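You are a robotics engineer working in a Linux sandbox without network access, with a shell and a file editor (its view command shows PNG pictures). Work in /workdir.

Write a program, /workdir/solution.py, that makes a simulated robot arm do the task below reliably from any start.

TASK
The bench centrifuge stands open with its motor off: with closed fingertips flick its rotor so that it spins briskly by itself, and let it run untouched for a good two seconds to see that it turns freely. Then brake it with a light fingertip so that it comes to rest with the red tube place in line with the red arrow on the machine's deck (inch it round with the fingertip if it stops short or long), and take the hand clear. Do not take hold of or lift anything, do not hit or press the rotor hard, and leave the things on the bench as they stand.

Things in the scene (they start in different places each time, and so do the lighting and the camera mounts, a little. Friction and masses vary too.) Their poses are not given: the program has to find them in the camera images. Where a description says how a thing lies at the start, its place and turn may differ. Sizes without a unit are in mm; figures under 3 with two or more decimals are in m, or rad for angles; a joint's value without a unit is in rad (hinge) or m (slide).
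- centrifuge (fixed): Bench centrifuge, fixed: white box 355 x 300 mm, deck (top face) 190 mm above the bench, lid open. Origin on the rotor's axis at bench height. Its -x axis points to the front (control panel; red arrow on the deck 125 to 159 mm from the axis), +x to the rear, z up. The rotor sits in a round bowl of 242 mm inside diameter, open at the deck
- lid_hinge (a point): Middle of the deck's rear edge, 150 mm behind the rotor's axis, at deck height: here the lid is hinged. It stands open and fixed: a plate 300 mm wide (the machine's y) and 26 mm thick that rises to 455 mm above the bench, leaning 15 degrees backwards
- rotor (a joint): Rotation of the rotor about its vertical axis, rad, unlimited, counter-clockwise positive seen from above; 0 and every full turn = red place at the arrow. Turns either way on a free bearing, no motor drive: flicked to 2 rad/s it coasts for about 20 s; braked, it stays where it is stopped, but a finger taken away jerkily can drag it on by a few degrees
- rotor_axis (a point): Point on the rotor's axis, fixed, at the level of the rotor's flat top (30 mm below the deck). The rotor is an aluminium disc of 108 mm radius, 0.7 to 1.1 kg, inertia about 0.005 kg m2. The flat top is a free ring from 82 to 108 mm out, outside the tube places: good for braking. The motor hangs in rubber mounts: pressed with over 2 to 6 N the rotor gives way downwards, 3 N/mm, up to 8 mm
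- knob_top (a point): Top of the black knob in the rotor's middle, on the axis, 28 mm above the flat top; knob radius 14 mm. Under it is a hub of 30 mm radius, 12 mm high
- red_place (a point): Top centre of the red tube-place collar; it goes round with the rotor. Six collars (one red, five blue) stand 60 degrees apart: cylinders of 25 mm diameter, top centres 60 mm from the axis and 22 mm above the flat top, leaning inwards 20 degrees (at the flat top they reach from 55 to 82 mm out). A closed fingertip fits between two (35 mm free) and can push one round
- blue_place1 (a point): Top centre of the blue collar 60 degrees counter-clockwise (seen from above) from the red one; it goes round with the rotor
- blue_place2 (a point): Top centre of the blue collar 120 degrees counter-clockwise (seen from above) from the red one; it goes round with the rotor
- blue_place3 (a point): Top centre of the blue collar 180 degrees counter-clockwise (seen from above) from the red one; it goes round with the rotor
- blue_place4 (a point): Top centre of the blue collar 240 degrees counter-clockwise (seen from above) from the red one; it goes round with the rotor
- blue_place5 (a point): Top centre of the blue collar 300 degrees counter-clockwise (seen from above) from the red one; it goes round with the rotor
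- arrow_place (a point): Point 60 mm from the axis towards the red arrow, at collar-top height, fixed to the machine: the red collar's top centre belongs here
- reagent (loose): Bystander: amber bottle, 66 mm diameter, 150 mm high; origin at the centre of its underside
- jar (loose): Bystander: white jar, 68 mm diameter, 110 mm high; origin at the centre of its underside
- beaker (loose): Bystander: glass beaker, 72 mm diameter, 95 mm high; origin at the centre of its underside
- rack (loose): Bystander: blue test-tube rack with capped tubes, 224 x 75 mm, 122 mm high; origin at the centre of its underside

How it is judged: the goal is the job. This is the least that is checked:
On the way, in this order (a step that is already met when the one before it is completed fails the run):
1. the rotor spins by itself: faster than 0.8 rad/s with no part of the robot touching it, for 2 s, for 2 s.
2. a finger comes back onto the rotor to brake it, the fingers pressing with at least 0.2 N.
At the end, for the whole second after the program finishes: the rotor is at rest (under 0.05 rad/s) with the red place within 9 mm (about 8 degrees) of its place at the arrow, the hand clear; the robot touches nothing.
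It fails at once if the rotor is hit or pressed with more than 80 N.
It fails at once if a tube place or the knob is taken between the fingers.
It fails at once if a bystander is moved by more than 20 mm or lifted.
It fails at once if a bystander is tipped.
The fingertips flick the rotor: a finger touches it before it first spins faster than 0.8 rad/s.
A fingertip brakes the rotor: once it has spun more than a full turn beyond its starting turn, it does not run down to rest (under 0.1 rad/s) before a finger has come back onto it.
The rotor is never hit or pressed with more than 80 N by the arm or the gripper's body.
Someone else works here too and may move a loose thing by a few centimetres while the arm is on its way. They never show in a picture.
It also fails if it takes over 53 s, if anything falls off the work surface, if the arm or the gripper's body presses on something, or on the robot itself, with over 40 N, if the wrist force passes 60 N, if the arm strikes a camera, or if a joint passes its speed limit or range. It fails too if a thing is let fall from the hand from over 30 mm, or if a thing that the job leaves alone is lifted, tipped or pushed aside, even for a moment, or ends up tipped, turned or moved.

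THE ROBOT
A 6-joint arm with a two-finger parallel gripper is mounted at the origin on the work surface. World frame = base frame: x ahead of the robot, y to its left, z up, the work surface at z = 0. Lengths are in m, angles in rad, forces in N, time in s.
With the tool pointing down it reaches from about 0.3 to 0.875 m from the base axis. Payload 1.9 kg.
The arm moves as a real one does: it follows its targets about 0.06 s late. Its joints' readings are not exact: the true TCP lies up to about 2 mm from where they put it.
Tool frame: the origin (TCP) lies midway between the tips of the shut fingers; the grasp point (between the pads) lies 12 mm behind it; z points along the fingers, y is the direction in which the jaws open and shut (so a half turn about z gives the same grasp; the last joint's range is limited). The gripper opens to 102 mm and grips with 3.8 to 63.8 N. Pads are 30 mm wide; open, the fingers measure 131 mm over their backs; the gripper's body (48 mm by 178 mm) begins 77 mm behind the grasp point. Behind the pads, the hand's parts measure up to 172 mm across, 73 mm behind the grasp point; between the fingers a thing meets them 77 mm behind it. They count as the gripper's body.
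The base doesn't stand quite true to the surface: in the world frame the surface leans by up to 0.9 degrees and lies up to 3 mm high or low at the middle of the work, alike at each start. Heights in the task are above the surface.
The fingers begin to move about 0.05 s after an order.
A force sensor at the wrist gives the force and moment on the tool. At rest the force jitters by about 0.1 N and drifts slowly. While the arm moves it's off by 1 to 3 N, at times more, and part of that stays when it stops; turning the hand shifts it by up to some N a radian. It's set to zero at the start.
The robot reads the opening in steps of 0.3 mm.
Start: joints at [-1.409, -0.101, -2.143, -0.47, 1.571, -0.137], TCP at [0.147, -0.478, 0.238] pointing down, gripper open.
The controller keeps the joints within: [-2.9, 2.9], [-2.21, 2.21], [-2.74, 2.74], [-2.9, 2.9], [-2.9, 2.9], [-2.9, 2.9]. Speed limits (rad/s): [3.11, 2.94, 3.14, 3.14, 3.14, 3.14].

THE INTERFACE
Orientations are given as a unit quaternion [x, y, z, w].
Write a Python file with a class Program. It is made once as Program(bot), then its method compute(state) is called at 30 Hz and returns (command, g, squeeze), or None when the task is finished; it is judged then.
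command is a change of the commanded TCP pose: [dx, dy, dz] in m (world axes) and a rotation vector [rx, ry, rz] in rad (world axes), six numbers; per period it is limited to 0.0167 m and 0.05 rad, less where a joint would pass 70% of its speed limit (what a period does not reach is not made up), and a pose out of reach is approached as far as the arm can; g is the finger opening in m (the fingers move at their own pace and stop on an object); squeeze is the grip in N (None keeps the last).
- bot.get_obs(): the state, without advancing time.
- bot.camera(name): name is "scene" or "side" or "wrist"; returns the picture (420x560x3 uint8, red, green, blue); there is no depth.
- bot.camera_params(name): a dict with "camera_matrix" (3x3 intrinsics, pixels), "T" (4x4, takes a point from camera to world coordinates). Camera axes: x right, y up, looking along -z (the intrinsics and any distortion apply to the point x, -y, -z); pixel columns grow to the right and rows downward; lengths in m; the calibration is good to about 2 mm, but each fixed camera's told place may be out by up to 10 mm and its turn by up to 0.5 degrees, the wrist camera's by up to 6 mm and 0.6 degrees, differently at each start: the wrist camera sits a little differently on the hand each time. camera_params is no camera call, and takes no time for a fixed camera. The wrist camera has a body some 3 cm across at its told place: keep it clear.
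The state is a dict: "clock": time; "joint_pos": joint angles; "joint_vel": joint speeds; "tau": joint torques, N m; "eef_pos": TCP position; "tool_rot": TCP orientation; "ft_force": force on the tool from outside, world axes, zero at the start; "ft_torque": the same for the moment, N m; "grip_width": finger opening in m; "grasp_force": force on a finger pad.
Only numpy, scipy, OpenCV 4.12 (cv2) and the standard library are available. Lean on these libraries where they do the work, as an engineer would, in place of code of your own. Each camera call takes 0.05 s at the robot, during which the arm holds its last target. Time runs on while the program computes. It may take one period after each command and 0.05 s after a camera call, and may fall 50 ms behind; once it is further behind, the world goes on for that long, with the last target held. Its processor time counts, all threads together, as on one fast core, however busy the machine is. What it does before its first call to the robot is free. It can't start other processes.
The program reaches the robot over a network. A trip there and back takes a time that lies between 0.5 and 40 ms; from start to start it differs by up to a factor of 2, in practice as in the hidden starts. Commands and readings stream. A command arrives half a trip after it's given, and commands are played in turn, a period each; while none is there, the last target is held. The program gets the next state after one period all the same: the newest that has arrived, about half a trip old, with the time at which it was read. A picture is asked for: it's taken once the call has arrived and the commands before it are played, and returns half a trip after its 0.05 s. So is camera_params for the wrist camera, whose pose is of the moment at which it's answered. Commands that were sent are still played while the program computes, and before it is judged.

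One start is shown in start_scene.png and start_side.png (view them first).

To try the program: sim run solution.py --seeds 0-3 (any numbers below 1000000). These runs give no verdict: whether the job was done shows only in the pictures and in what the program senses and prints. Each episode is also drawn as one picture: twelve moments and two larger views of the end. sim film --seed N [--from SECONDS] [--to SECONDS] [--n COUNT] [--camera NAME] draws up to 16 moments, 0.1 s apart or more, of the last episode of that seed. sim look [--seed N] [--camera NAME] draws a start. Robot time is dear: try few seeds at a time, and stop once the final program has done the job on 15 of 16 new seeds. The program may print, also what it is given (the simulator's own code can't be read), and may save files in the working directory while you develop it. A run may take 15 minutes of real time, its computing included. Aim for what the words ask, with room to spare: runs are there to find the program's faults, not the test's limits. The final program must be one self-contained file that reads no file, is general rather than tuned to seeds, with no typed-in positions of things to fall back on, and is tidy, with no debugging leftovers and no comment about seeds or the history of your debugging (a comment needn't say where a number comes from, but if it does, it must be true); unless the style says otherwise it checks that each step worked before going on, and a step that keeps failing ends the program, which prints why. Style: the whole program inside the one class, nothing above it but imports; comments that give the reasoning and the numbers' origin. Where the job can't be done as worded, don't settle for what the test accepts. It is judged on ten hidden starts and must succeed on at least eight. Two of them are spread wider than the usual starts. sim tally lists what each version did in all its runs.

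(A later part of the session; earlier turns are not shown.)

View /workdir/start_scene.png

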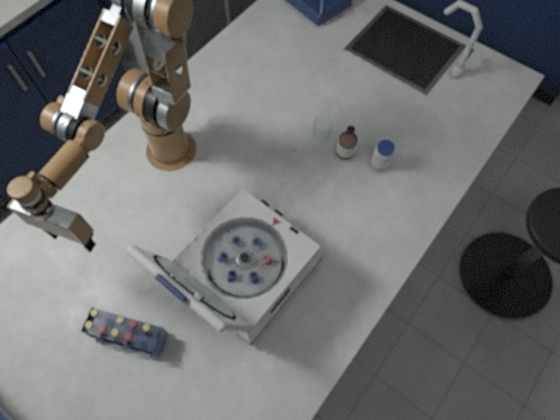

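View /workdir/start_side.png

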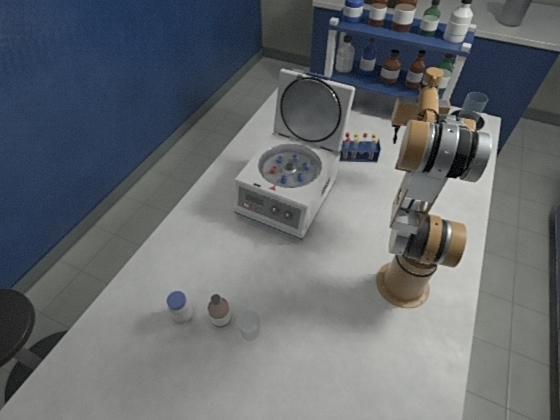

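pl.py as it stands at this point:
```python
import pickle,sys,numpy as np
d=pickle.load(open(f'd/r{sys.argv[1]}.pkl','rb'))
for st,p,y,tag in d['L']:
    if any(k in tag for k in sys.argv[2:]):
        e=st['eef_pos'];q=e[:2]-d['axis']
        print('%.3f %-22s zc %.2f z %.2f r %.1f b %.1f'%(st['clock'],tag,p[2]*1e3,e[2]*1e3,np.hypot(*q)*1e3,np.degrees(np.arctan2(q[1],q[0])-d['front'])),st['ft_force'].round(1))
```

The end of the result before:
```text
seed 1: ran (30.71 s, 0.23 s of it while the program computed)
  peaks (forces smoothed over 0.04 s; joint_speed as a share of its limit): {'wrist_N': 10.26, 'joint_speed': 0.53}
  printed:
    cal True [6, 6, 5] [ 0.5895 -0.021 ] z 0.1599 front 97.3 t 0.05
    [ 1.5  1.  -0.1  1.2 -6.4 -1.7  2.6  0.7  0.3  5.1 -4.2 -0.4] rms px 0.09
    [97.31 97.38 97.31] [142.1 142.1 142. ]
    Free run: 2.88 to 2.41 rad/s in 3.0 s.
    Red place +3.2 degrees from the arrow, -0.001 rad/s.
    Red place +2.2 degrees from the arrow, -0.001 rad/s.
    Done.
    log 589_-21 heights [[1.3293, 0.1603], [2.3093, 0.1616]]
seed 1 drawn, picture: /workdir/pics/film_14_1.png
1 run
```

```bash
cd /workdir; python3 pl.py 589_-21 flick brake/ inch/touch inch/arc inch/rel | awk 'NR>20' | cut -c1-90; python3 pl.py 589_-21 brake | tail -65 | head -45
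```

View /workdir/pics/film_14_1.png

```text
9.392 /flick/touch           zc 165.92 z 166.35 r 98.9 b 34.9 [-0.3  1.6 -0.1]
9.425 /flick/touch           zc 165.92 z 166.53 r 98.9 b 34.9 [-0.2  1.8  0.1]
9.458 /flick/touch/press     zc 165.76 z 166.53 r 98.9 b 34.9 [-0.2  1.7 -0.4]
9.492 /flick/touch/press     zc 165.59 z 166.56 r 98.9 b 34.9 [-0.1  1.7  0. ]
9.525 /flick/touch/press     zc 165.42 z 166.50 r 98.9 b 34.9 [-0.2  1.5 -0. ]
9.558 /flick/touch/press     zc 165.26 z 166.41 r 98.9 b 34.8 [0.  1.8 0.2]
9.592 /flick/touch/press     zc 165.09 z 166.24 r 98.8 b 34.8 [-0.2  1.8  0.3]
9.625 /flick/touch/press     zc 164.92 z 165.96 r 98.8 b 34.8 [-0.2  1.4  0.4]
9.658 /flick/touch/press     zc 164.76 z 165.67 r 98.8 b 34.8 [-0.2  1.3  0.1]
9.692 /flick/touch/press     zc 164.59 z 165.33 r 98.8 b 34.8 [0.3 1.7 0.2]
9.725 /flick/touch/press     zc 164.42 z 165.03 r 98.7 b 34.8 [0.2 1.4 0. ]
9.758 /flick/touch/press     zc 164.26 z 164.70 r 98.8 b 34.8 [0.  1.6 0.5]
9.792 /flick/touch/press     zc 164.09 z 164.34 r 98.8 b 34.8 [-0.2  1.3  0.7]
9.825 /flick/touch/press     zc 163.92 z 163.99 r 98.9 b 34.9 [0.  1.7 0.4]
9.858 /flick/touch/press     zc 163.76 z 163.69 r 99.0 b 34.9 [-0.   1.5  0.2]
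9.892 /flick/touch/press     zc 163.59 z 163.38 r 99.0 b 34.9 [-0.1  1.4  0.1]
9.925 /flick/touch/press     zc 163.42 z 163.12 r 99.1 b 35.0 [-0.4  1.7 -0.1]
9.958 /flick/touch/press     zc 163.26 z 162.90 r 99.1 b 35.0 [-0.4  1.6 -0. ]
9.992 /flick/touch/press     zc 163.09 z 162.67 r 99.1 b 35.0 [-0.3  1.6 -0.2]
10.025 /flick/touch/press     zc 162.92 z 162.49 r 99.1 b 35.0 [-0.1  1.5 -0.1]
10.058 /flick/touch/press     zc 162.76 z 162.27 r 99.2 b 35.0 [0.  1.7 0.2]
10.092 /flick/touch/press     zc 162.59 z 162.11 r 99.2 b 35.0 [0.1 1.6 0. ]
10.125 /flick/touch/press     zc 162.42 z 161.90 r 99.2 b 35.0 [0.1 1.6 0.3]
10.158 /flick/touch/press     zc 162.26 z 161.70 r 99.2 b 35.1 [-0.2  1.5  0.3]
10.192 /flick/touch/press     zc 162.09 z 161.52 r 99.2 b 35.1 [-0.   1.8  0.4]
10.225 /flick/touch/press     zc 161.92 z 161.34 r 99.2 b 35.1 [0.1 1.5 0.2]
10.258 /flick/touch/press     zc 161.76 z 161.17 r 99.2 b 35.1 [0.2 1.5 0.3]
10.292 /flick/touch/press     zc 161.59 z 160.98 r 99.2 b 35.1 [0.4 1.3 0.1]
10.325 /flick/touch/press     zc 161.42 z 160.80 r 99.2 b 35.1 [0.2 1.3 0.2]
10.358 /flick/touch/press     zc 161.26 z 160.61 r 99.3 b 35.1 [0.1 1.5 0.2]
10.392 /flick/touch/press     zc 161.09 z 160.46 r 99.2 b 35.1 [-0.   1.5  0. ]
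10.425 /flick/release/move    zc 161.12 z 160.35 r 99.2 b 35.0 [-0.9  2.1  2.6]
10.458 /flick/release/move    zc 161.21 z 160.32 r 99.2 b 34.9 [-1.4  3.   3.6]
10.492 /flick/release/move    zc 161.36 z 160.32 r 99.2 b 34.9 [-1.8  3.3  4.1]
10.525 /flick/release/move    zc 161.57 z 160.32 r 99.2 b 34.9 [-2.1  3.3  4.3]
10.558 /flick/release/move    zc 161.82 z 160.33 r 99.2 b 34.9 [-1.9  3.4  4.3]
10.592 /flick/release/move    zc 162.11 z 160.32 r 99.2 b 34.9 [-1.9  3.4  4.1]
10.625 /flick/release/move    zc 162.44 z 160.35 r 99.3 b 34.9 [-0.8  2.7  2.3]
10.658 /flick/release/move    zc 162.79 z 160.32 r 99.3 b 35.0 [0.1 1.5 1.7]
10.692 /flick/release/move    zc 163.16 z 160.39 r 99.3 b 35.2 [0.4 0.7 0.7]
10.725 /flick/release/move    zc 163.53 z 160.42 r 99.5 b 35.3 [-0.2  1.5 -0.2]
10.758 /flick/release/move    zc 163.89 z 160.55 r 99.7 b 35.4 [-0.4  1.8 -0.4]
10.792 /flick/release/move    zc 164.24 z 160.91 r 99.8 b 35.4 [-0.3  2.  -0. ]
10.825 /flick/release/move    zc 164.57 z 161.40 r 99.7 b 35.4 [-0.4  2.2  0.2]
10.858 /flick/release/move    zc 164.86 z 162.04 r 99.6 b 35.3 [-0.3  2.   0.3]
10.892 /flick/release/move    zc 165.12 z 162.63 r 99.5 b 35.3 [ 0.   1.8 -0.1]
10.925 /flick/release/move    zc 165.32 z 163.17 r 99.4 b 35.2 [0.3 1.6 0.2]
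10.958 /flick/release/move    zc 165.47 z 163.60 r 99.4 b 35.2 [0.  1.8 0.7]
10.992 /flick/release/move    zc 165.56 z 163.95 r 99.3 b 35.2 [0.2 1.4 0.2]
11.025 /flick/release/move    zc 165.59 z 164.23 r 99.3 b 35.1 [-0.2  1.5  0.1]
11.058 /flick/arc             zc 165.59 z 164.41 r 99.3 b 35.1 [-0.3  1.7  0.2]
11.092 /flick/arc             zc 165.59 z 164.50 r 99.3 b 35.1 [-0.1  1.5  0.1]
11.125 /flick/arc             zc 165.59 z 164.53 r 99.2 b 35.1 [ 0.   1.7 -0.3]
11.158 /flick/arc             zc 165.59 z 164.70 r 99.2 b 35.0 [-0.1  1.3 -0.6]
11.192 /flick/arc             zc 165.59 z 164.96 r 99.1 b 34.7 [-0.7  1.7  0.5]
11.225 /flick/arc             zc 165.59 z 165.19 r 99.0 b 34.3 [-0.4  2.1  0.2]
11.258 /flick/arc             zc 165.59 z 165.40 r 98.8 b 33.6 [0.2 1.7 0.5]
11.292 /flick/arc             zc 165.59 z 165.51 r 98.8 b 32.8 [-0.6  2.1  0.4]
11.325 /flick/arc             zc 165.59 z 165.55 r 98.8 b 31.8 [-0.6  2.9  0. ]
11.358 /flick/arc             zc 165.59 z 165.53 r 98.8 b 30.7 [0.3 2.1 0.1]
11.392 /flick/arc             zc 165.59 z 165.46 r 98.9 b 29.4 [ 0.2  0.8 -1.2]
11.425 /flick/arc             zc 165.59 z 165.44 r 98.9 b 28.0 [-0.2  1.4 -1.4]
11.458 /flick/arc             zc 165.59 z 165.42 r 98.9 b 26.5 [ 0.4  0.9 -0.6]
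11.492 /flick/arc             zc 165.59 z 165.39 r 99.0 b 24.8 [-0.1  1.  -0.9]
11.525 /flick/arc             zc 165.59 z 165.36 r 99.0 b 23.0 [ 0.  -0.2 -0.9]
11.558 /flick/arc             zc 165.59 z 165.32 r 99.1 b 21.1 [-0.5  0.7  0.2]
11.592 /flick/arc             zc 165.59 z 165.32 r 99.1 b 19.2 [-2.   1.9 -0.2]
11.625 /flick/arc             zc 165.59 z 165.29 r 99.2 b 17.1 [-0.7  0.6  0.1]
11.658 /flick/arc             zc 165.59 z 165.26 r 99.3 b 15.0 [-1.   0.  -0.2]
11.692 /flick/arc             zc 165.59 z 165.22 r 99.3 b 12.9 [-1.   1.4 -1.4]
11.725 /flick/arc             zc 165.59 z 165.18 r 99.4 b 10.7 [-0.7 -0.4  0.6]
11.758 /flick/arc             zc 165.59 z 165.12 r 99.4 b 8.5 [1.2 0.5 0.8]
11.792 /flick/arc             zc 165.59 z 165.08 r 99.4 b 6.3 [1.3 2.3 0.1]
11.825 /flick/arc             zc 165.59 z 165.01 r 99.5 b 4.2 [0.9 2.4 0.6]
11.858 /flick/arc             zc 165.59 z 164.95 r 99.5 b 2.0 [-1.1  1.8  1.5]
11.892 /flick/arc             zc 165.59 z 164.90 r 99.5 b -0.2 [-0.7  2.9  2. ]
11.925 /flick/arc             zc 165.59 z 164.85 r 99.5 b -2.3 [1.  1.4 1.4]
11.958 /flick/arc             zc 165.59 z 164.78 r 99.5 b -4.3 [1.7 0.5 0.9]
11.992 /flick/arc             zc 165.59 z 164.75 r 99.5 b -6.3 [ 1.6 -0.5 -0.3]
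12.025 /flick/arc             zc 165.59 z 164.69 r 99.5 b -8.2 [2.3 0.3 0.2]
12.058 /flick/arc             zc 165.59 z 164.64 r 99.6 b -10.0 [ 1.2  1.4 -0.3]
12.092 /flick/arc             zc 165.59 z 164.61 r 99.8 b -11.6 [ 2.   1.4 -2. ]
12.125 /flick/arc             zc 165.59 z 164.53 r 100.1 b -13.2 [ 1.6  1.5 -0.9]
12.158 /flick/arc             zc 165.59 z 164.51 r 100.2 b -14.6 [ 0.8  1.6 -0.8]
12.192 /flick/arc             zc 165.59 z 164.52 r 100.3 b -15.9 [-0.4  1.9  1.1]
12.225 /flick/arc             zc 165.59 z 164.45 r 100.4 b -17.0 [0.3 2.  1.4]
12.258 /flick/arc             zc 165.59 z 164.45 r 100.4 b -18.1 [0.7 2.3 0.1]
12.292 /flick/arc             zc 165.59 z 164.45 r 100.3 b -18.9 [1.  0.7 0.3]
12.325 /flick/arc             zc 165.59 z 164.43 r 100.3 b -19.7 [ 1.4  0.3 -0.4]
12.358 /flick/arc             zc 165.59 z 164.40 r 100.2 b -20.2 [ 0.9  0.8 -0.1]
12.392 /flick/touch           zc 165.59 z 164.38 r 100.1 b -20.6 [1.1 0.5 0. ]
12.425 /flick/touch           zc 165.59 z 164.37 r 100.0 b -20.8 [0.5 0.6 0.4]
12.458 /flick/touch           zc 165.59 z 164.38 r 99.9 b -20.9 [0.3 0.9 0.3]
12.492 /flick/touch           zc 165.59 z 164.36 r 99.8 b -20.9 [0.1 0.9 0.4]
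12.525 /flick/touch           zc 165.59 z 164.33 r 99.7 b -20.9 [0.2 0.9 0.4]
12.558 /flick/touch           zc 165.59 z 164.37 r 99.6 b -20.9 [0.5 1.  0.2]
12.592 /flick/touch           zc 165.59 z 164.39 r 99.6 b -20.9 [0.5 1.3 0.3]
12.625 /flick/touch           zc 165.59 z 164.42 r 99.5 b -20.9 [0.3 1.  0.3]
12.658 /flick/touch           zc 165.59 z 164.45 r 99.4 b -20.9 [0.2 0.9 0.4]
12.692 /flick/touch           zc 165.59 z 164.53 r 99.4 b -21.0 [0.1 1.1 0.6]
12.725 /flick/touch/press     zc 165.42 z 164.58 r 99.3 b -21.0 [0.2 0.9 0.3]
12.758 /flick/touch/press     zc 165.26 z 164.61 r 99.3 b -21.0 [0.1 1.1 0.5]
12.792 /flick/touch/press     zc 165.09 z 164.61 r 99.2 b -21.0 [0.1 1.  0.3]
12.825 /flick/touch/press     zc 164.92 z 164.62 r 99.2 b -21.0 [0.2 1.1 0.3]
12.858 /flick/touch/press     zc 164.76 z 164.60 r 99.2 b -21.0 [0.1 1.  0.2]
12.892 /flick/touch/press     zc 164.59 z 164.58 r 99.1 b -21.0 [0.5 1.  0.3]
12.925 /flick/touch/press     zc 164.42 z 164.52 r 99.1 b -21.0 [0.5 1.  0.5]
12.958 /flick/touch/press     zc 164.26 z 164.40 r 99.1 b -21.0 [0.4 1.1 0.5]
12.992 /flick/touch/press     zc 164.09 z 164.25 r 99.1 b -21.0 [0.6 0.8 0.4]
13.025 /flick/touch/press     zc 163.92 z 164.00 r 99.1 b -21.0 [0.  1.  0.5]
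13.058 /flick/touch/press     zc 163.76 z 163.70 r 99.0 b -21.0 [0.1 1.  0.3]
13.092 /flick/touch/press     zc 163.59 z 163.40 r 99.0 b -21.0 [0.4 1.5 0.1]
13.125 /flick/touch/press     zc 163.42 z 163.12 r 99.0 b -21.0 [0.5 1.4 0.5]
13.158 /flick/touch/press     zc 163.26 z 162.83 r 99.0 b -21.0 [0.1 1.  0.3]
13.192 /flick/touch/press     zc 163.09 z 162.60 r 99.0 b -21.0 [0.2 1.  0.2]
13.225 /flick/touch/press     zc 162.92 z 162.36 r 99.0 b -21.0 [0.6 0.8 0.3]
13.258 /flick/touch/press     zc 162.76 z 162.17 r 99.0 b -21.0 [0.5 1.2 0.1]
13.292 /flick/touch/press     zc 162.59 z 161.99 r 99.0 b -21.0 [0.5 1.2 0.2]
13.325 /flick/touch/press     zc 162.42 z 161.79 r 99.0 b -21.0 [0.5 1.2 0. ]
13.358 /flick/touch/press     zc 162.26 z 161.64 r 99.0 b -21.0 [0.5 1.  0.2]
13.392 /flick/touch/press     zc 162.09 z 161.45 r 99.0 b -21.0 [ 0.3  1.2 -0. ]
13.425 /flick/touch/press     zc 161.92 z 161.30 r 99.0 b -21.0 [0.5 0.8 0. ]
13.458 /flick/touch/press     zc 161.76 z 161.11 r 99.0 b -21.0 [0.5 0.8 0.3]
13.492 /flick/touch/press     zc 161.59 z 160.95 r 99.0 b -21.0 [0.2 0.9 0.2]
13.525 /flick/touch/press     zc 161.42 z 160.79 r 99.0 b -21.0 [ 0.4  1.  -0.1]
13.558 /flick/touch/press     zc 161.26 z 160.62 r 99.0 b -21.0 [0.4 0.9 0.5]
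13.592 /flick/touch/press     zc 161.09 z 160.45 r 99.0 b -21.0 [0.4 0.7 0.2]
13.625 /flick/touch/press     zc 160.92 z 160.28 r 99.0 b -21.0 [0.7 0.9 0.2]
13.658 /flick/touch/press     zc 160.76 z 160.09 r 99.0 b -21.0 [0.7 0.9 0.2]
13.692 /flick/touch/press     zc 160.59 z 159.91 r 99.0 b -21.0 [ 0.6  0.8 -0. ]
13.725 /flick/touch/press     zc 160.42 z 159.74 r 99.0 b -21.0 [ 0.5  0.9 -0. ]
13.758 /flick/touch/press     zc 160.26 z 159.59 r 99.0 b -21.0 [0.5 1.  0.3]
13.792 /flick/touch/press     zc 160.09 z 159.41 r 99.0 b -21.0 [ 0.6  0.9 -0. ]
13.825 /flick/touch/press     zc 159.92 z 159.22 r 99.0 b -21.0 [ 0.7  0.9 -0.4]
13.858 /flick/touch/press     zc 159.76 z 159.10 r 99.0 b -21.0 [ 0.5  1.1 -0.1]
13.892 /flick/move            zc 159.71 z 159.05 r 99.0 b -21.0 [0.6 0.6 1.6]
13.925 /flick/move            zc 159.58 z 159.07 r 99.0 b -21.1 [0.5 1.1 1.7]
13.958 /flick/move            zc 159.43 z 159.08 r 99.1 b -21.2 [0.3 1.  2.5]
13.992 /flick/move            zc 159.31 z 159.04 r 99.1 b -21.2 [0.6 0.8 2.7]
14.025 /flick/move            zc 159.26 z 159.05 r 99.1 b -21.3 [0.4 0.6 2.9]
14.058 /flick                 zc 159.27 z 159.05 r 99.1 b -21.3 [0.4 0.6 3.9]
14.092 /flick                 zc 159.30 z 159.03 r 99.1 b -21.3 [0.8 0.6 4.7]
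14.125 /flick                 zc 159.34 z 158.88 r 99.1 b -21.2 [1.9 2.4 5.6]
14.158 /flick                 zc 159.40 z 158.52 r 99.1 b -20.6 [2.8 4.7 7.8]
14.192 /flick                 zc 159.47 z 158.11 r 99.2 b -19.5 [4.4 4.6 9.9]
14.225 /flick                 zc 159.55 z 157.78 r 99.1 b -17.7 [ 1.3  6.2 11.2]
14.258 /flick                 zc 159.65 z 157.62 r 99.2 b -15.2 [ 1.3  5.4 11.3]
14.292 /flick                 zc 159.77 z 157.58 r 99.1 b -12.1 [ 1.7  6.  10.5]
14.325 /flick                 zc 159.89 z 157.65 r 98.9 b -8.4 [ 0.7  4.6 10.4]
14.358 /flick                 zc 161.52 z 157.78 r 98.6 b -4.0 [ 1.5  0.8 10. ]
14.392 /flick                 zc 165.15 z 158.02 r 98.3 b 0.9 [ 3.1 -2.2 10.4]
14.425 /flick                 zc 169.27 z 158.38 r 98.1 b 6.5 [ 3.8 -4.3  6.7]
14.458 /flick                 zc 173.38 z 159.44 r 98.7 b 12.4 [0.9 3.3 0.7]
14.492 /flick                 zc 175.86 z 161.49 r 100.1 b 18.2 [-1.   4.6 -3.7]
14.525 /flick                 zc 178.33 z 165.06 r 101.0 b 23.5 [-2.7  3.1 -1.4]
14.558 /flick                 zc 180.77 z 170.02 r 101.0 b 27.7 [-2.5  3.1 -1.7]
14.592 /flick                 zc 183.19 z 175.19 r 100.4 b 30.8 [-1.9  1.2 -0.6]
14.625 /flick                 zc 185.59 z 179.70 r 99.5 b 33.1 [-0.4  1.8  1.8]
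14.658 /flick/move            zc 186.32 z 183.22 r 98.8 b 34.7 [0.4 0.2 1.3]
14.692 /flick/move            zc 188.48 z 185.89 r 98.3 b 35.5 [-0.2  0.2  1. ]
14.725 /flick/move            zc 192.00 z 187.56 r 98.1 b 35.7 [-0.5  0.9  1.2]
14.758 /flick/move            zc 196.72 z 188.28 r 98.2 b 35.7 [0.9 1.7 0.2]
14.792 /flick/move            zc 202.48 z 188.72 r 98.7 b 36.0 [ 1.   1.  -0.7]
14.825 /flick/move            zc 209.05 z 190.05 r 99.3 b 36.3 [ 0.5  1.  -1.5]
14.858 /flick/move            zc 216.18 z 192.99 r 99.8 b 36.6 [ 0.2  1.4 -0.1]
14.892 /flick/move            zc 223.59 z 197.85 r 100.0 b 36.7 [ 1.   0.3 -0.8]
14.925 /flick/move            zc 231.00 z 204.42 r 100.0 b 36.6 [-0.1  0.4 -1.9]
14.958 /flick/move            zc 238.13 z 212.20 r 99.7 b 36.4 [-1.1 -0.1 -1.5]
14.992 /flick/move            zc 244.70 z 220.66 r 99.4 b 36.2 [-0.3  1.2  1.5]
15.025 /flick/move            zc 250.46 z 229.21 r 99.0 b 36.0 [ 0.2 -0.5  0.4]
15.058 /flick/move            zc 255.19 z 237.44 r 98.6 b 35.8 [0.3 2.7 1.6]
15.092 /flick/move            zc 258.70 z 244.85 r 98.4 b 35.6 [-0.1  0.6  2.1]
15.125 /flick/move            zc 260.86 z 251.26 r 98.1 b 35.4 [-0.3  1.   0.6]
15.158 /flick/move            zc 261.59 z 256.36 r 97.9 b 35.3 [-0.3  1.2  1.3]
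18.375 /brake/move            zc 261.00 z 260.45 r 99.3 b 35.1 [-0.2  1.5  0.1]
18.408 /brake/move            zc 259.24 z 260.45 r 99.3 b 35.1 [-0.2  1.4  0. ]
18.442 /brake/move            zc 256.36 z 260.44 r 99.3 b 35.1 [-0.4  1.6  0.2]
18.475 /brake/move            zc 252.42 z 260.38 r 99.1 b 35.0 [-0.5  1.5  1.1]
18.508 /brake/move            zc 247.53 z 259.64 r 98.6 b 34.7 [-0.5  1.8  1.6]
18.542 /brake/move            zc 241.80 z 257.55 r 98.3 b 34.5 [-1.1  1.2  2.8]
18.575 /brake/move            zc 235.38 z 253.85 r 98.2 b 34.4 [-1.1  1.2  1.6]
18.608 /brake/move            zc 228.42 z 248.74 r 98.2 b 34.5 [-0.   2.5  1.5]
18.642 /brake/move            zc 221.10 z 242.56 r 98.3 b 34.5 [-0.1  0.9  1.6]
18.675 /brake/move            zc 213.59 z 235.64 r 98.4 b 34.6 [ 0.5 -0.1  0.9]
18.708 /brake/move            zc 206.08 z 228.16 r 98.6 b 34.7 [ 0.1 -0.5  0.6]
18.742 /brake/move            zc 198.76 z 220.35 r 98.7 b 34.8 [-1.4  0.7  1.5]
18.775 /brake/move            zc 191.80 z 212.35 r 98.9 b 34.9 [-1.8  3.1  1.5]
18.808 /brake/move            zc 185.38 z 204.41 r 99.0 b 34.9 [-0.2  1.4  0.2]
18.842 /brake/move            zc 179.65 z 196.62 r 99.2 b 35.1 [-0.4  2.8  0.4]
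18.875 /brake/move            zc 174.76 z 189.22 r 99.4 b 35.2 [-0.4  1.5  1.4]
18.908 /brake/move            zc 170.82 z 182.36 r 99.6 b 35.3 [ 0.2  0.7 -0.6]
18.942 /brake/move            zc 167.94 z 176.27 r 99.7 b 35.4 [-0.2  1.1 -0.6]
18.975 /brake/move            zc 166.18 z 171.00 r 99.9 b 35.5 [-0.3  3.  -0.9]
19.008 /brake/move            zc 165.59 z 166.78 r 100.1 b 35.6 [-0.6  1.7 -1.2]
21.375 /brake/release/move    zc 161.12 z 160.32 r 99.0 b 34.9 [0.5 0.7 3.6]
21.408 /brake/release/move    zc 161.21 z 160.30 r 99.0 b 34.9 [0.8 0.8 3.5]
21.442 /brake/release/move    zc 161.36 z 160.32 r 99.0 b 34.9 [0.9 0.6 3.6]
21.475 /brake/release/move    zc 161.57 z 160.32 r 99.0 b 35.0 [1.4 0.5 3.4]
21.508 /brake/release/move    zc 161.82 z 160.33 r 99.0 b 35.0 [ 1.7 -0.1  2.6]
21.542 /brake/release/move    zc 162.11 z 160.34 r 99.1 b 35.1 [1.6 0.1 2.4]
21.575 /brake/release/move    zc 162.44 z 160.35 r 99.2 b 35.2 [1.2 0.1 2.1]
21.608 /brake/release/move    zc 162.79 z 160.34 r 99.4 b 35.3 [0.7 0.4 1.6]
21.642 /brake/release/move    zc 163.16 z 160.36 r 99.6 b 35.4 [0.8 1.2 0.8]
21.675 /brake/release/move    zc 163.53 z 160.41 r 99.9 b 35.5 [0.  1.6 0.1]
21.708 /brake/release/move    zc 163.89 z 160.51 r 100.1 b 35.6 [-0.2  1.5  0.4]
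21.742 /brake/release/move    zc 164.24 z 160.73 r 100.2 b 35.6 [-0.3  1.3  0.1]
21.775 /brake/release/move    zc 164.57 z 161.12 r 100.2 b 35.6 [ 0.1  1.4 -0.1]
21.808 /brake/release/move    zc 164.86 z 161.63 r 100.1 b 35.6 [-0.1  1.7  0.5]
21.842 /brake/release/move    zc 165.12 z 162.22 r 100.0 b 35.5 [0.1 1.5 0.4]
21.875 /brake/release/move    zc 165.32 z 162.77 r 99.8 b 35.4 [0.  1.2 0.3]
21.908 /brake/release/move    zc 165.47 z 163.27 r 99.7 b 35.3 [-0.6  1.2  0.2]
21.942 /brake/release/move    zc 165.56 z 163.69 r 99.6 b 35.3 [-0.   1.5 -0. ]
21.975 /brake/release/move    zc 165.59 z 163.98 r 99.5 b 35.2 [-0.4  1.3 -0.1]
24.175 /inch/touch            zc 165.59 z 168.06 r 99.4 b 35.1 [-0.2  1.7  0.2]
24.208 /inch/touch            zc 165.59 z 163.98 r 100.0 b 35.5 [-0.5  1.  -0.7]
24.242 /inch/touch            zc 165.59 z 161.90 r 100.4 b 35.7 [-0.   1.3 -1.7]
24.275 /inch/touch            zc 165.59 z 161.71 r 100.3 b 35.6 [ 0.4  1.4 -0. ]
24.308 /inch/touch            zc 165.59 z 162.44 r 100.0 b 35.5 [ 0.7  0.9 -0. ]
24.342 /inch/touch            zc 165.59 z 163.51 r 99.7 b 35.3 [ 0.5 -0.   0.2]
24.375 /inch/touch            zc 165.59 z 164.55 r 99.4 b 35.1 [0.1 1.4 0.1]
24.408 /inch/touch            zc 165.59 z 165.39 r 99.1 b 35.0 [ 0.1  1.8 -0. ]
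24.442 /inch/touch            zc 165.59 z 165.91 r 99.0 b 34.9 [0.2 1.5 0.3]
24.475 /inch/touch            zc 165.59 z 166.16 r 99.0 b 34.9 [0.  1.5 0. ]
24.508 /inch/touch/press      zc 165.42 z 166.16 r 99.0 b 34.9 [ 0.1  1.7 -0.2]
24.542 /inch/touch/press      zc 165.26 z 166.17 r 99.0 b 34.9 [ 0.1  1.6 -0.1]
24.575 /inch/touch/press      zc 165.09 z 166.15 r 99.0 b 34.9 [-0.3  1.5 -0.1]
24.608 /inch/touch/press      zc 164.92 z 166.10 r 98.9 b 34.8 [0.  1.7 0.1]
24.642 /inch/touch/press      zc 164.76 z 165.92 r 98.8 b 34.8 [-0.1  1.7 -0.2]
24.675 /inch/touch/press      zc 164.59 z 165.66 r 98.8 b 34.8 [-0.   1.8 -0.3]
24.708 /inch/touch/press      zc 164.42 z 165.37 r 98.8 b 34.8 [-0.   2.1 -0.2]
24.742 /inch/touch/press      zc 164.26 z 165.06 r 98.8 b 34.8 [ 0.3  2.  -0.3]
24.775 /inch/touch/press      zc 164.09 z 164.74 r 98.8 b 34.7 [ 0.5  1.8 -0.3]
24.808 /inch/touch/press      zc 163.92 z 164.41 r 98.8 b 34.8 [ 0.3  1.9 -0. ]
24.842 /inch/touch/press      zc 163.76 z 164.01 r 98.9 b 34.8 [-0.3  1.8 -0. ]
24.875 /inch/touch/press      zc 163.59 z 163.68 r 98.9 b 34.9 [-0.2  1.5  0.1]
24.908 /inch/touch/press      zc 163.42 z 163.34 r 99.0 b 34.9 [-0.   1.5 -0.2]
24.942 /inch/touch/press      zc 163.26 z 163.06 r 99.1 b 34.9 [ 0.1  1.7 -0.2]
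24.975 /inch/touch/press      zc 163.09 z 162.79 r 99.1 b 35.0 [ 0.2  1.3 -0.4]
25.008 /inch/touch/press      zc 162.92 z 162.57 r 99.2 b 35.0 [0.3 1.3 0. ]
25.042 /inch/touch/press      zc 162.76 z 162.35 r 99.2 b 35.0 [0.  1.6 0.2]
25.075 /inch/touch/press      zc 162.59 z 162.17 r 99.2 b 35.0 [0.2 1.6 0.3]
25.108 /inch/touch/press      zc 162.42 z 161.95 r 99.2 b 35.0 [0.3 1.5 0.3]
25.142 /inch/touch/press      zc 162.26 z 161.73 r 99.2 b 35.0 [0.4 1.6 0.3]
25.175 /inch/touch/press      zc 162.09 z 161.57 r 99.2 b 35.0 [0.3 1.7 0.2]
25.208 /inch/touch/press      zc 161.92 z 161.40 r 99.2 b 35.0 [0.  1.6 0.3]
25.242 /inch/touch/press      zc 161.76 z 161.19 r 99.2 b 35.0 [0.  1.5 0.3]
25.275 /inch/touch/press      zc 161.59 z 160.98 r 99.3 b 35.1 [0.2 1.7 0.3]
25.308 /inch/touch/press      zc 161.42 z 160.82 r 99.3 b 35.1 [0.2 1.5 0.2]
25.342 /inch/touch/press      zc 161.26 z 160.65 r 99.3 b 35.1 [0.  1.7 0.1]
25.375 /inch/touch/press      zc 161.09 z 160.47 r 99.3 b 35.1 [-0.1  1.9  0. ]
25.408 /inch/arc              zc 161.09 z 160.34 r 99.3 b 35.0 [-0.6  2.   2.2]
25.442 /inch/arc              zc 161.08 z 160.32 r 99.2 b 34.9 [-2.   3.   3.8]
25.475 /inch/arc              zc 161.07 z 160.30 r 99.2 b 34.9 [-1.9  3.5  5. ]
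25.508 /inch/arc              zc 161.06 z 160.18 r 99.2 b 34.9 [-1.5  3.1  4.2]
25.542 /inch/arc              zc 161.05 z 160.11 r 99.2 b 34.7 [-1.9  2.4  4. ]
25.575 /inch/arc              zc 161.03 z 160.14 r 99.1 b 34.3 [-3.2  4.   5. ]
25.608 /inch/arc              zc 161.02 z 160.15 r 99.1 b 33.8 [-3.   4.6  5. ]
25.642 /inch/arc              zc 161.02 z 160.17 r 99.1 b 33.2 [-3.1  4.   5. ]
25.675 /inch/arc              zc 161.01 z 160.13 r 99.1 b 32.6 [-2.4  3.9  4.5]
26.008 /inch/release/move     zc 161.04 z 159.90 r 99.2 b 31.5 [-1.8  3.5  5.4]
26.042 /inch/release/move     zc 161.14 z 159.90 r 99.2 b 31.5 [-1.8  3.3  5.5]
26.075 /inch/release/move     zc 161.29 z 159.91 r 99.2 b 31.5 [-1.8  3.4  5.6]
26.108 /inch/release/move     zc 161.49 z 159.90 r 99.2 b 31.5 [-1.5  3.3  5.7]
26.142 /inch/release/move     zc 161.74 z 159.85 r 99.2 b 31.6 [-1.4  2.7  5.2]
26.175 /inch/release/move     zc 162.03 z 159.89 r 99.2 b 31.6 [-1.1  2.8  5.1]
26.208 /inch/release/move     zc 162.36 z 160.02 r 99.2 b 31.6 [-0.6  2.7  4.7]
26.242 /inch/release/move     zc 162.71 z 160.19 r 99.2 b 31.7 [-0.3  2.3  4.1]
26.275 /inch/release/move     zc 163.08 z 160.33 r 99.3 b 31.8 [0.9 1.3 0.7]
26.308 /inch/release/move     zc 163.45 z 160.34 r 99.4 b 32.0 [ 0.5  1.5 -0.4]
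26.342 /inch/release/move     zc 163.82 z 160.47 r 99.6 b 32.1 [ 0.2  1.8 -0.2]
26.375 /inch/release/move     zc 164.17 z 160.79 r 99.7 b 32.1 [-0.1  1.7 -0.5]
26.408 /inch/release/move     zc 164.49 z 161.27 r 99.7 b 32.1 [-0.4  1.4 -0.4]
26.442 /inch/release/move     zc 164.79 z 161.83 r 99.6 b 32.1 [-0.   1.6 -0.3]
26.475 /inch/release/move     zc 165.04 z 162.42 r 99.5 b 32.0 [-0.   2.  -0.5]
26.508 /inch/release/move     zc 165.24 z 162.98 r 99.4 b 32.0 [-0.1  1.7 -0.4]
26.542 /inch/release/move     zc 165.39 z 163.43 r 99.4 b 31.9 [-0.3  1.4 -0.2]
26.575 /inch/release/move     zc 165.48 z 163.82 r 99.3 b 31.9 [-0.1  1.5 -0.3]
26.608 /inch/release/move     zc 165.51 z 164.11 r 99.3 b 31.9 [-0.   1.7 -0.3]
19.175 /brake                 zc 165.59 z 162.98 r 99.7 b 35.4 [-0.8  0.9  0.1]
19.258 /brake                 zc 165.59 z 164.98 r 99.3 b 35.1 [0.3 1.1 0.1]
19.342 /brake                 zc 165.59 z 165.69 r 99.1 b 35.0 [-0.   1.6 -0. ]
19.425 /brake                 zc 165.59 z 165.66 r 99.1 b 35.0 [ 0.1  1.6 -0.1]
19.508 /brake                 zc 165.59 z 165.58 r 99.1 b 35.0 [0.2 1.7 0. ]
19.592 /brake                 zc 165.59 z 165.24 r 99.2 b 35.0 [-0.   1.3 -0.1]
19.675 /brake                 zc 165.59 z 164.87 r 99.2 b 35.1 [-0.4  1.4  0.1]
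19.767 /brake                 zc 165.59 z 164.70 r 99.2 b 35.1 [-0.1  1.4 -0.1]
19.850 /brake                 zc 165.59 z 164.60 r 99.2 b 35.1 [-0.1  1.5 -0.1]
19.933 /brake                 zc 165.59 z 164.58 r 99.2 b 35.1 [-0.1  1.5 -0. ]
20.017 /brake                 zc 165.59 z 164.56 r 99.2 b 35.1 [-0.1  1.5 -0.1]
20.100 /brake                 zc 165.59 z 164.51 r 99.2 b 35.1 [-0.1  1.5 -0.2]
20.183 /brake                 zc 165.59 z 164.49 r 99.2 b 35.1 [-0.1  1.4 -0.1]
20.275 /brake                 zc 165.59 z 164.48 r 99.3 b 35.1 [-0.1  1.7 -0. ]
20.308 /brake                 zc 165.59 z 164.50 r 99.2 b 35.1 [-0.1  1.5 -0.1]
20.342 /brake                 zc 165.59 z 164.50 r 99.3 b 35.1 [-0.1  1.6 -0. ]
20.375 /brake                 zc 165.59 z 164.49 r 99.3 b 35.1 [-0.1  1.4  0. ]
20.408 /brake                 zc 165.59 z 164.47 r 99.3 b 35.1 [-0.   1.5 -0.1]
20.442 /brake                 zc 165.59 z 164.50 r 99.3 b 35.1 [-0.   1.6 -0.1]
20.475 /brake                 zc 165.59 z 164.47 r 99.3 b 35.1 [-0.1  1.6 -0.1]
20.508 /brake                 zc 165.03 z 164.48 r 99.2 b 35.1 [ 0.   1.6 -0.1]
20.542 /brake                 zc 164.47 z 164.47 r 99.3 b 35.1 [-0.2  1.6 -0. ]
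20.575 /brake                 zc 163.90 z 164.53 r 99.1 b 35.0 [-0.3  1.2 -0.1]
20.608 /brake                 zc 163.34 z 164.49 r 98.9 b 34.9 [-0.4  0.9 -0. ]
20.642 /brake                 zc 162.78 z 164.29 r 98.7 b 34.8 [-0.3  1.6  0.2]
20.675 /brake                 zc 162.22 z 163.80 r 98.6 b 34.7 [-0.1  1.3  0.4]
20.708 /brake                 zc 161.65 z 163.09 r 98.6 b 34.7 [0.3 1.4 0.4]
20.742 /brake                 zc 161.09 z 162.27 r 98.7 b 34.8 [-0.3  1.2  0.1]
20.775 /brake                 zc 161.09 z 161.42 r 98.8 b 34.9 [-0.1  1.6  0.1]
20.808 /brake                 zc 161.09 z 160.61 r 99.0 b 34.9 [-0.4  1.2  0. ]
20.842 /brake                 zc 161.09 z 160.03 r 99.0 b 35.1 [1.3 1.3 2.2]
20.875 /brake                 zc 161.09 z 160.05 r 99.0 b 34.9 [-1.2  1.7  5.5]
20.908 /brake                 zc 161.09 z 160.16 r 99.0 b 34.8 [-0.7  2.   4.7]
20.942 /brake                 zc 161.09 z 160.16 r 99.0 b 34.8 [-0.4  1.8  4.4]
20.975 /brake                 zc 161.09 z 160.18 r 99.0 b 34.8 [-0.4  1.9  4.8]
21.008 /brake                 zc 161.09 z 160.22 r 99.0 b 34.8 [-0.4  1.9  4.5]
21.042 /brake                 zc 161.09 z 160.24 r 99.0 b 34.8 [-0.7  1.9  4.6]
21.075 /brake                 zc 161.09 z 160.30 r 99.0 b 34.8 [-0.9  2.   4.5]
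21.108 /brake                 zc 161.09 z 160.33 r 99.0 b 34.8 [-0.6  2.   3.7]
21.142 /brake                 zc 161.09 z 160.36 r 99.0 b 34.8 [-0.3  1.7  3.1]
21.175 /brake                 zc 161.09 z 160.33 r 99.0 b 34.8 [0.2 1.5 3.3]
21.208 /brake                 zc 161.09 z 160.33 r 99.0 b 34.8 [0.  1.4 3.4]
21.242 /brake                 zc 161.09 z 160.35 r 99.0 b 34.8 [0.3 1.2 3.3]
21.275 /brake                 zc 161.09 z 160.35 r 99.0 b 34.8 [0.3 1.4 3.3]
21.308 /brake                 zc 161.09 z 160.34 r 99.0 b 34.9 [0.3 1.1 3.3]
```

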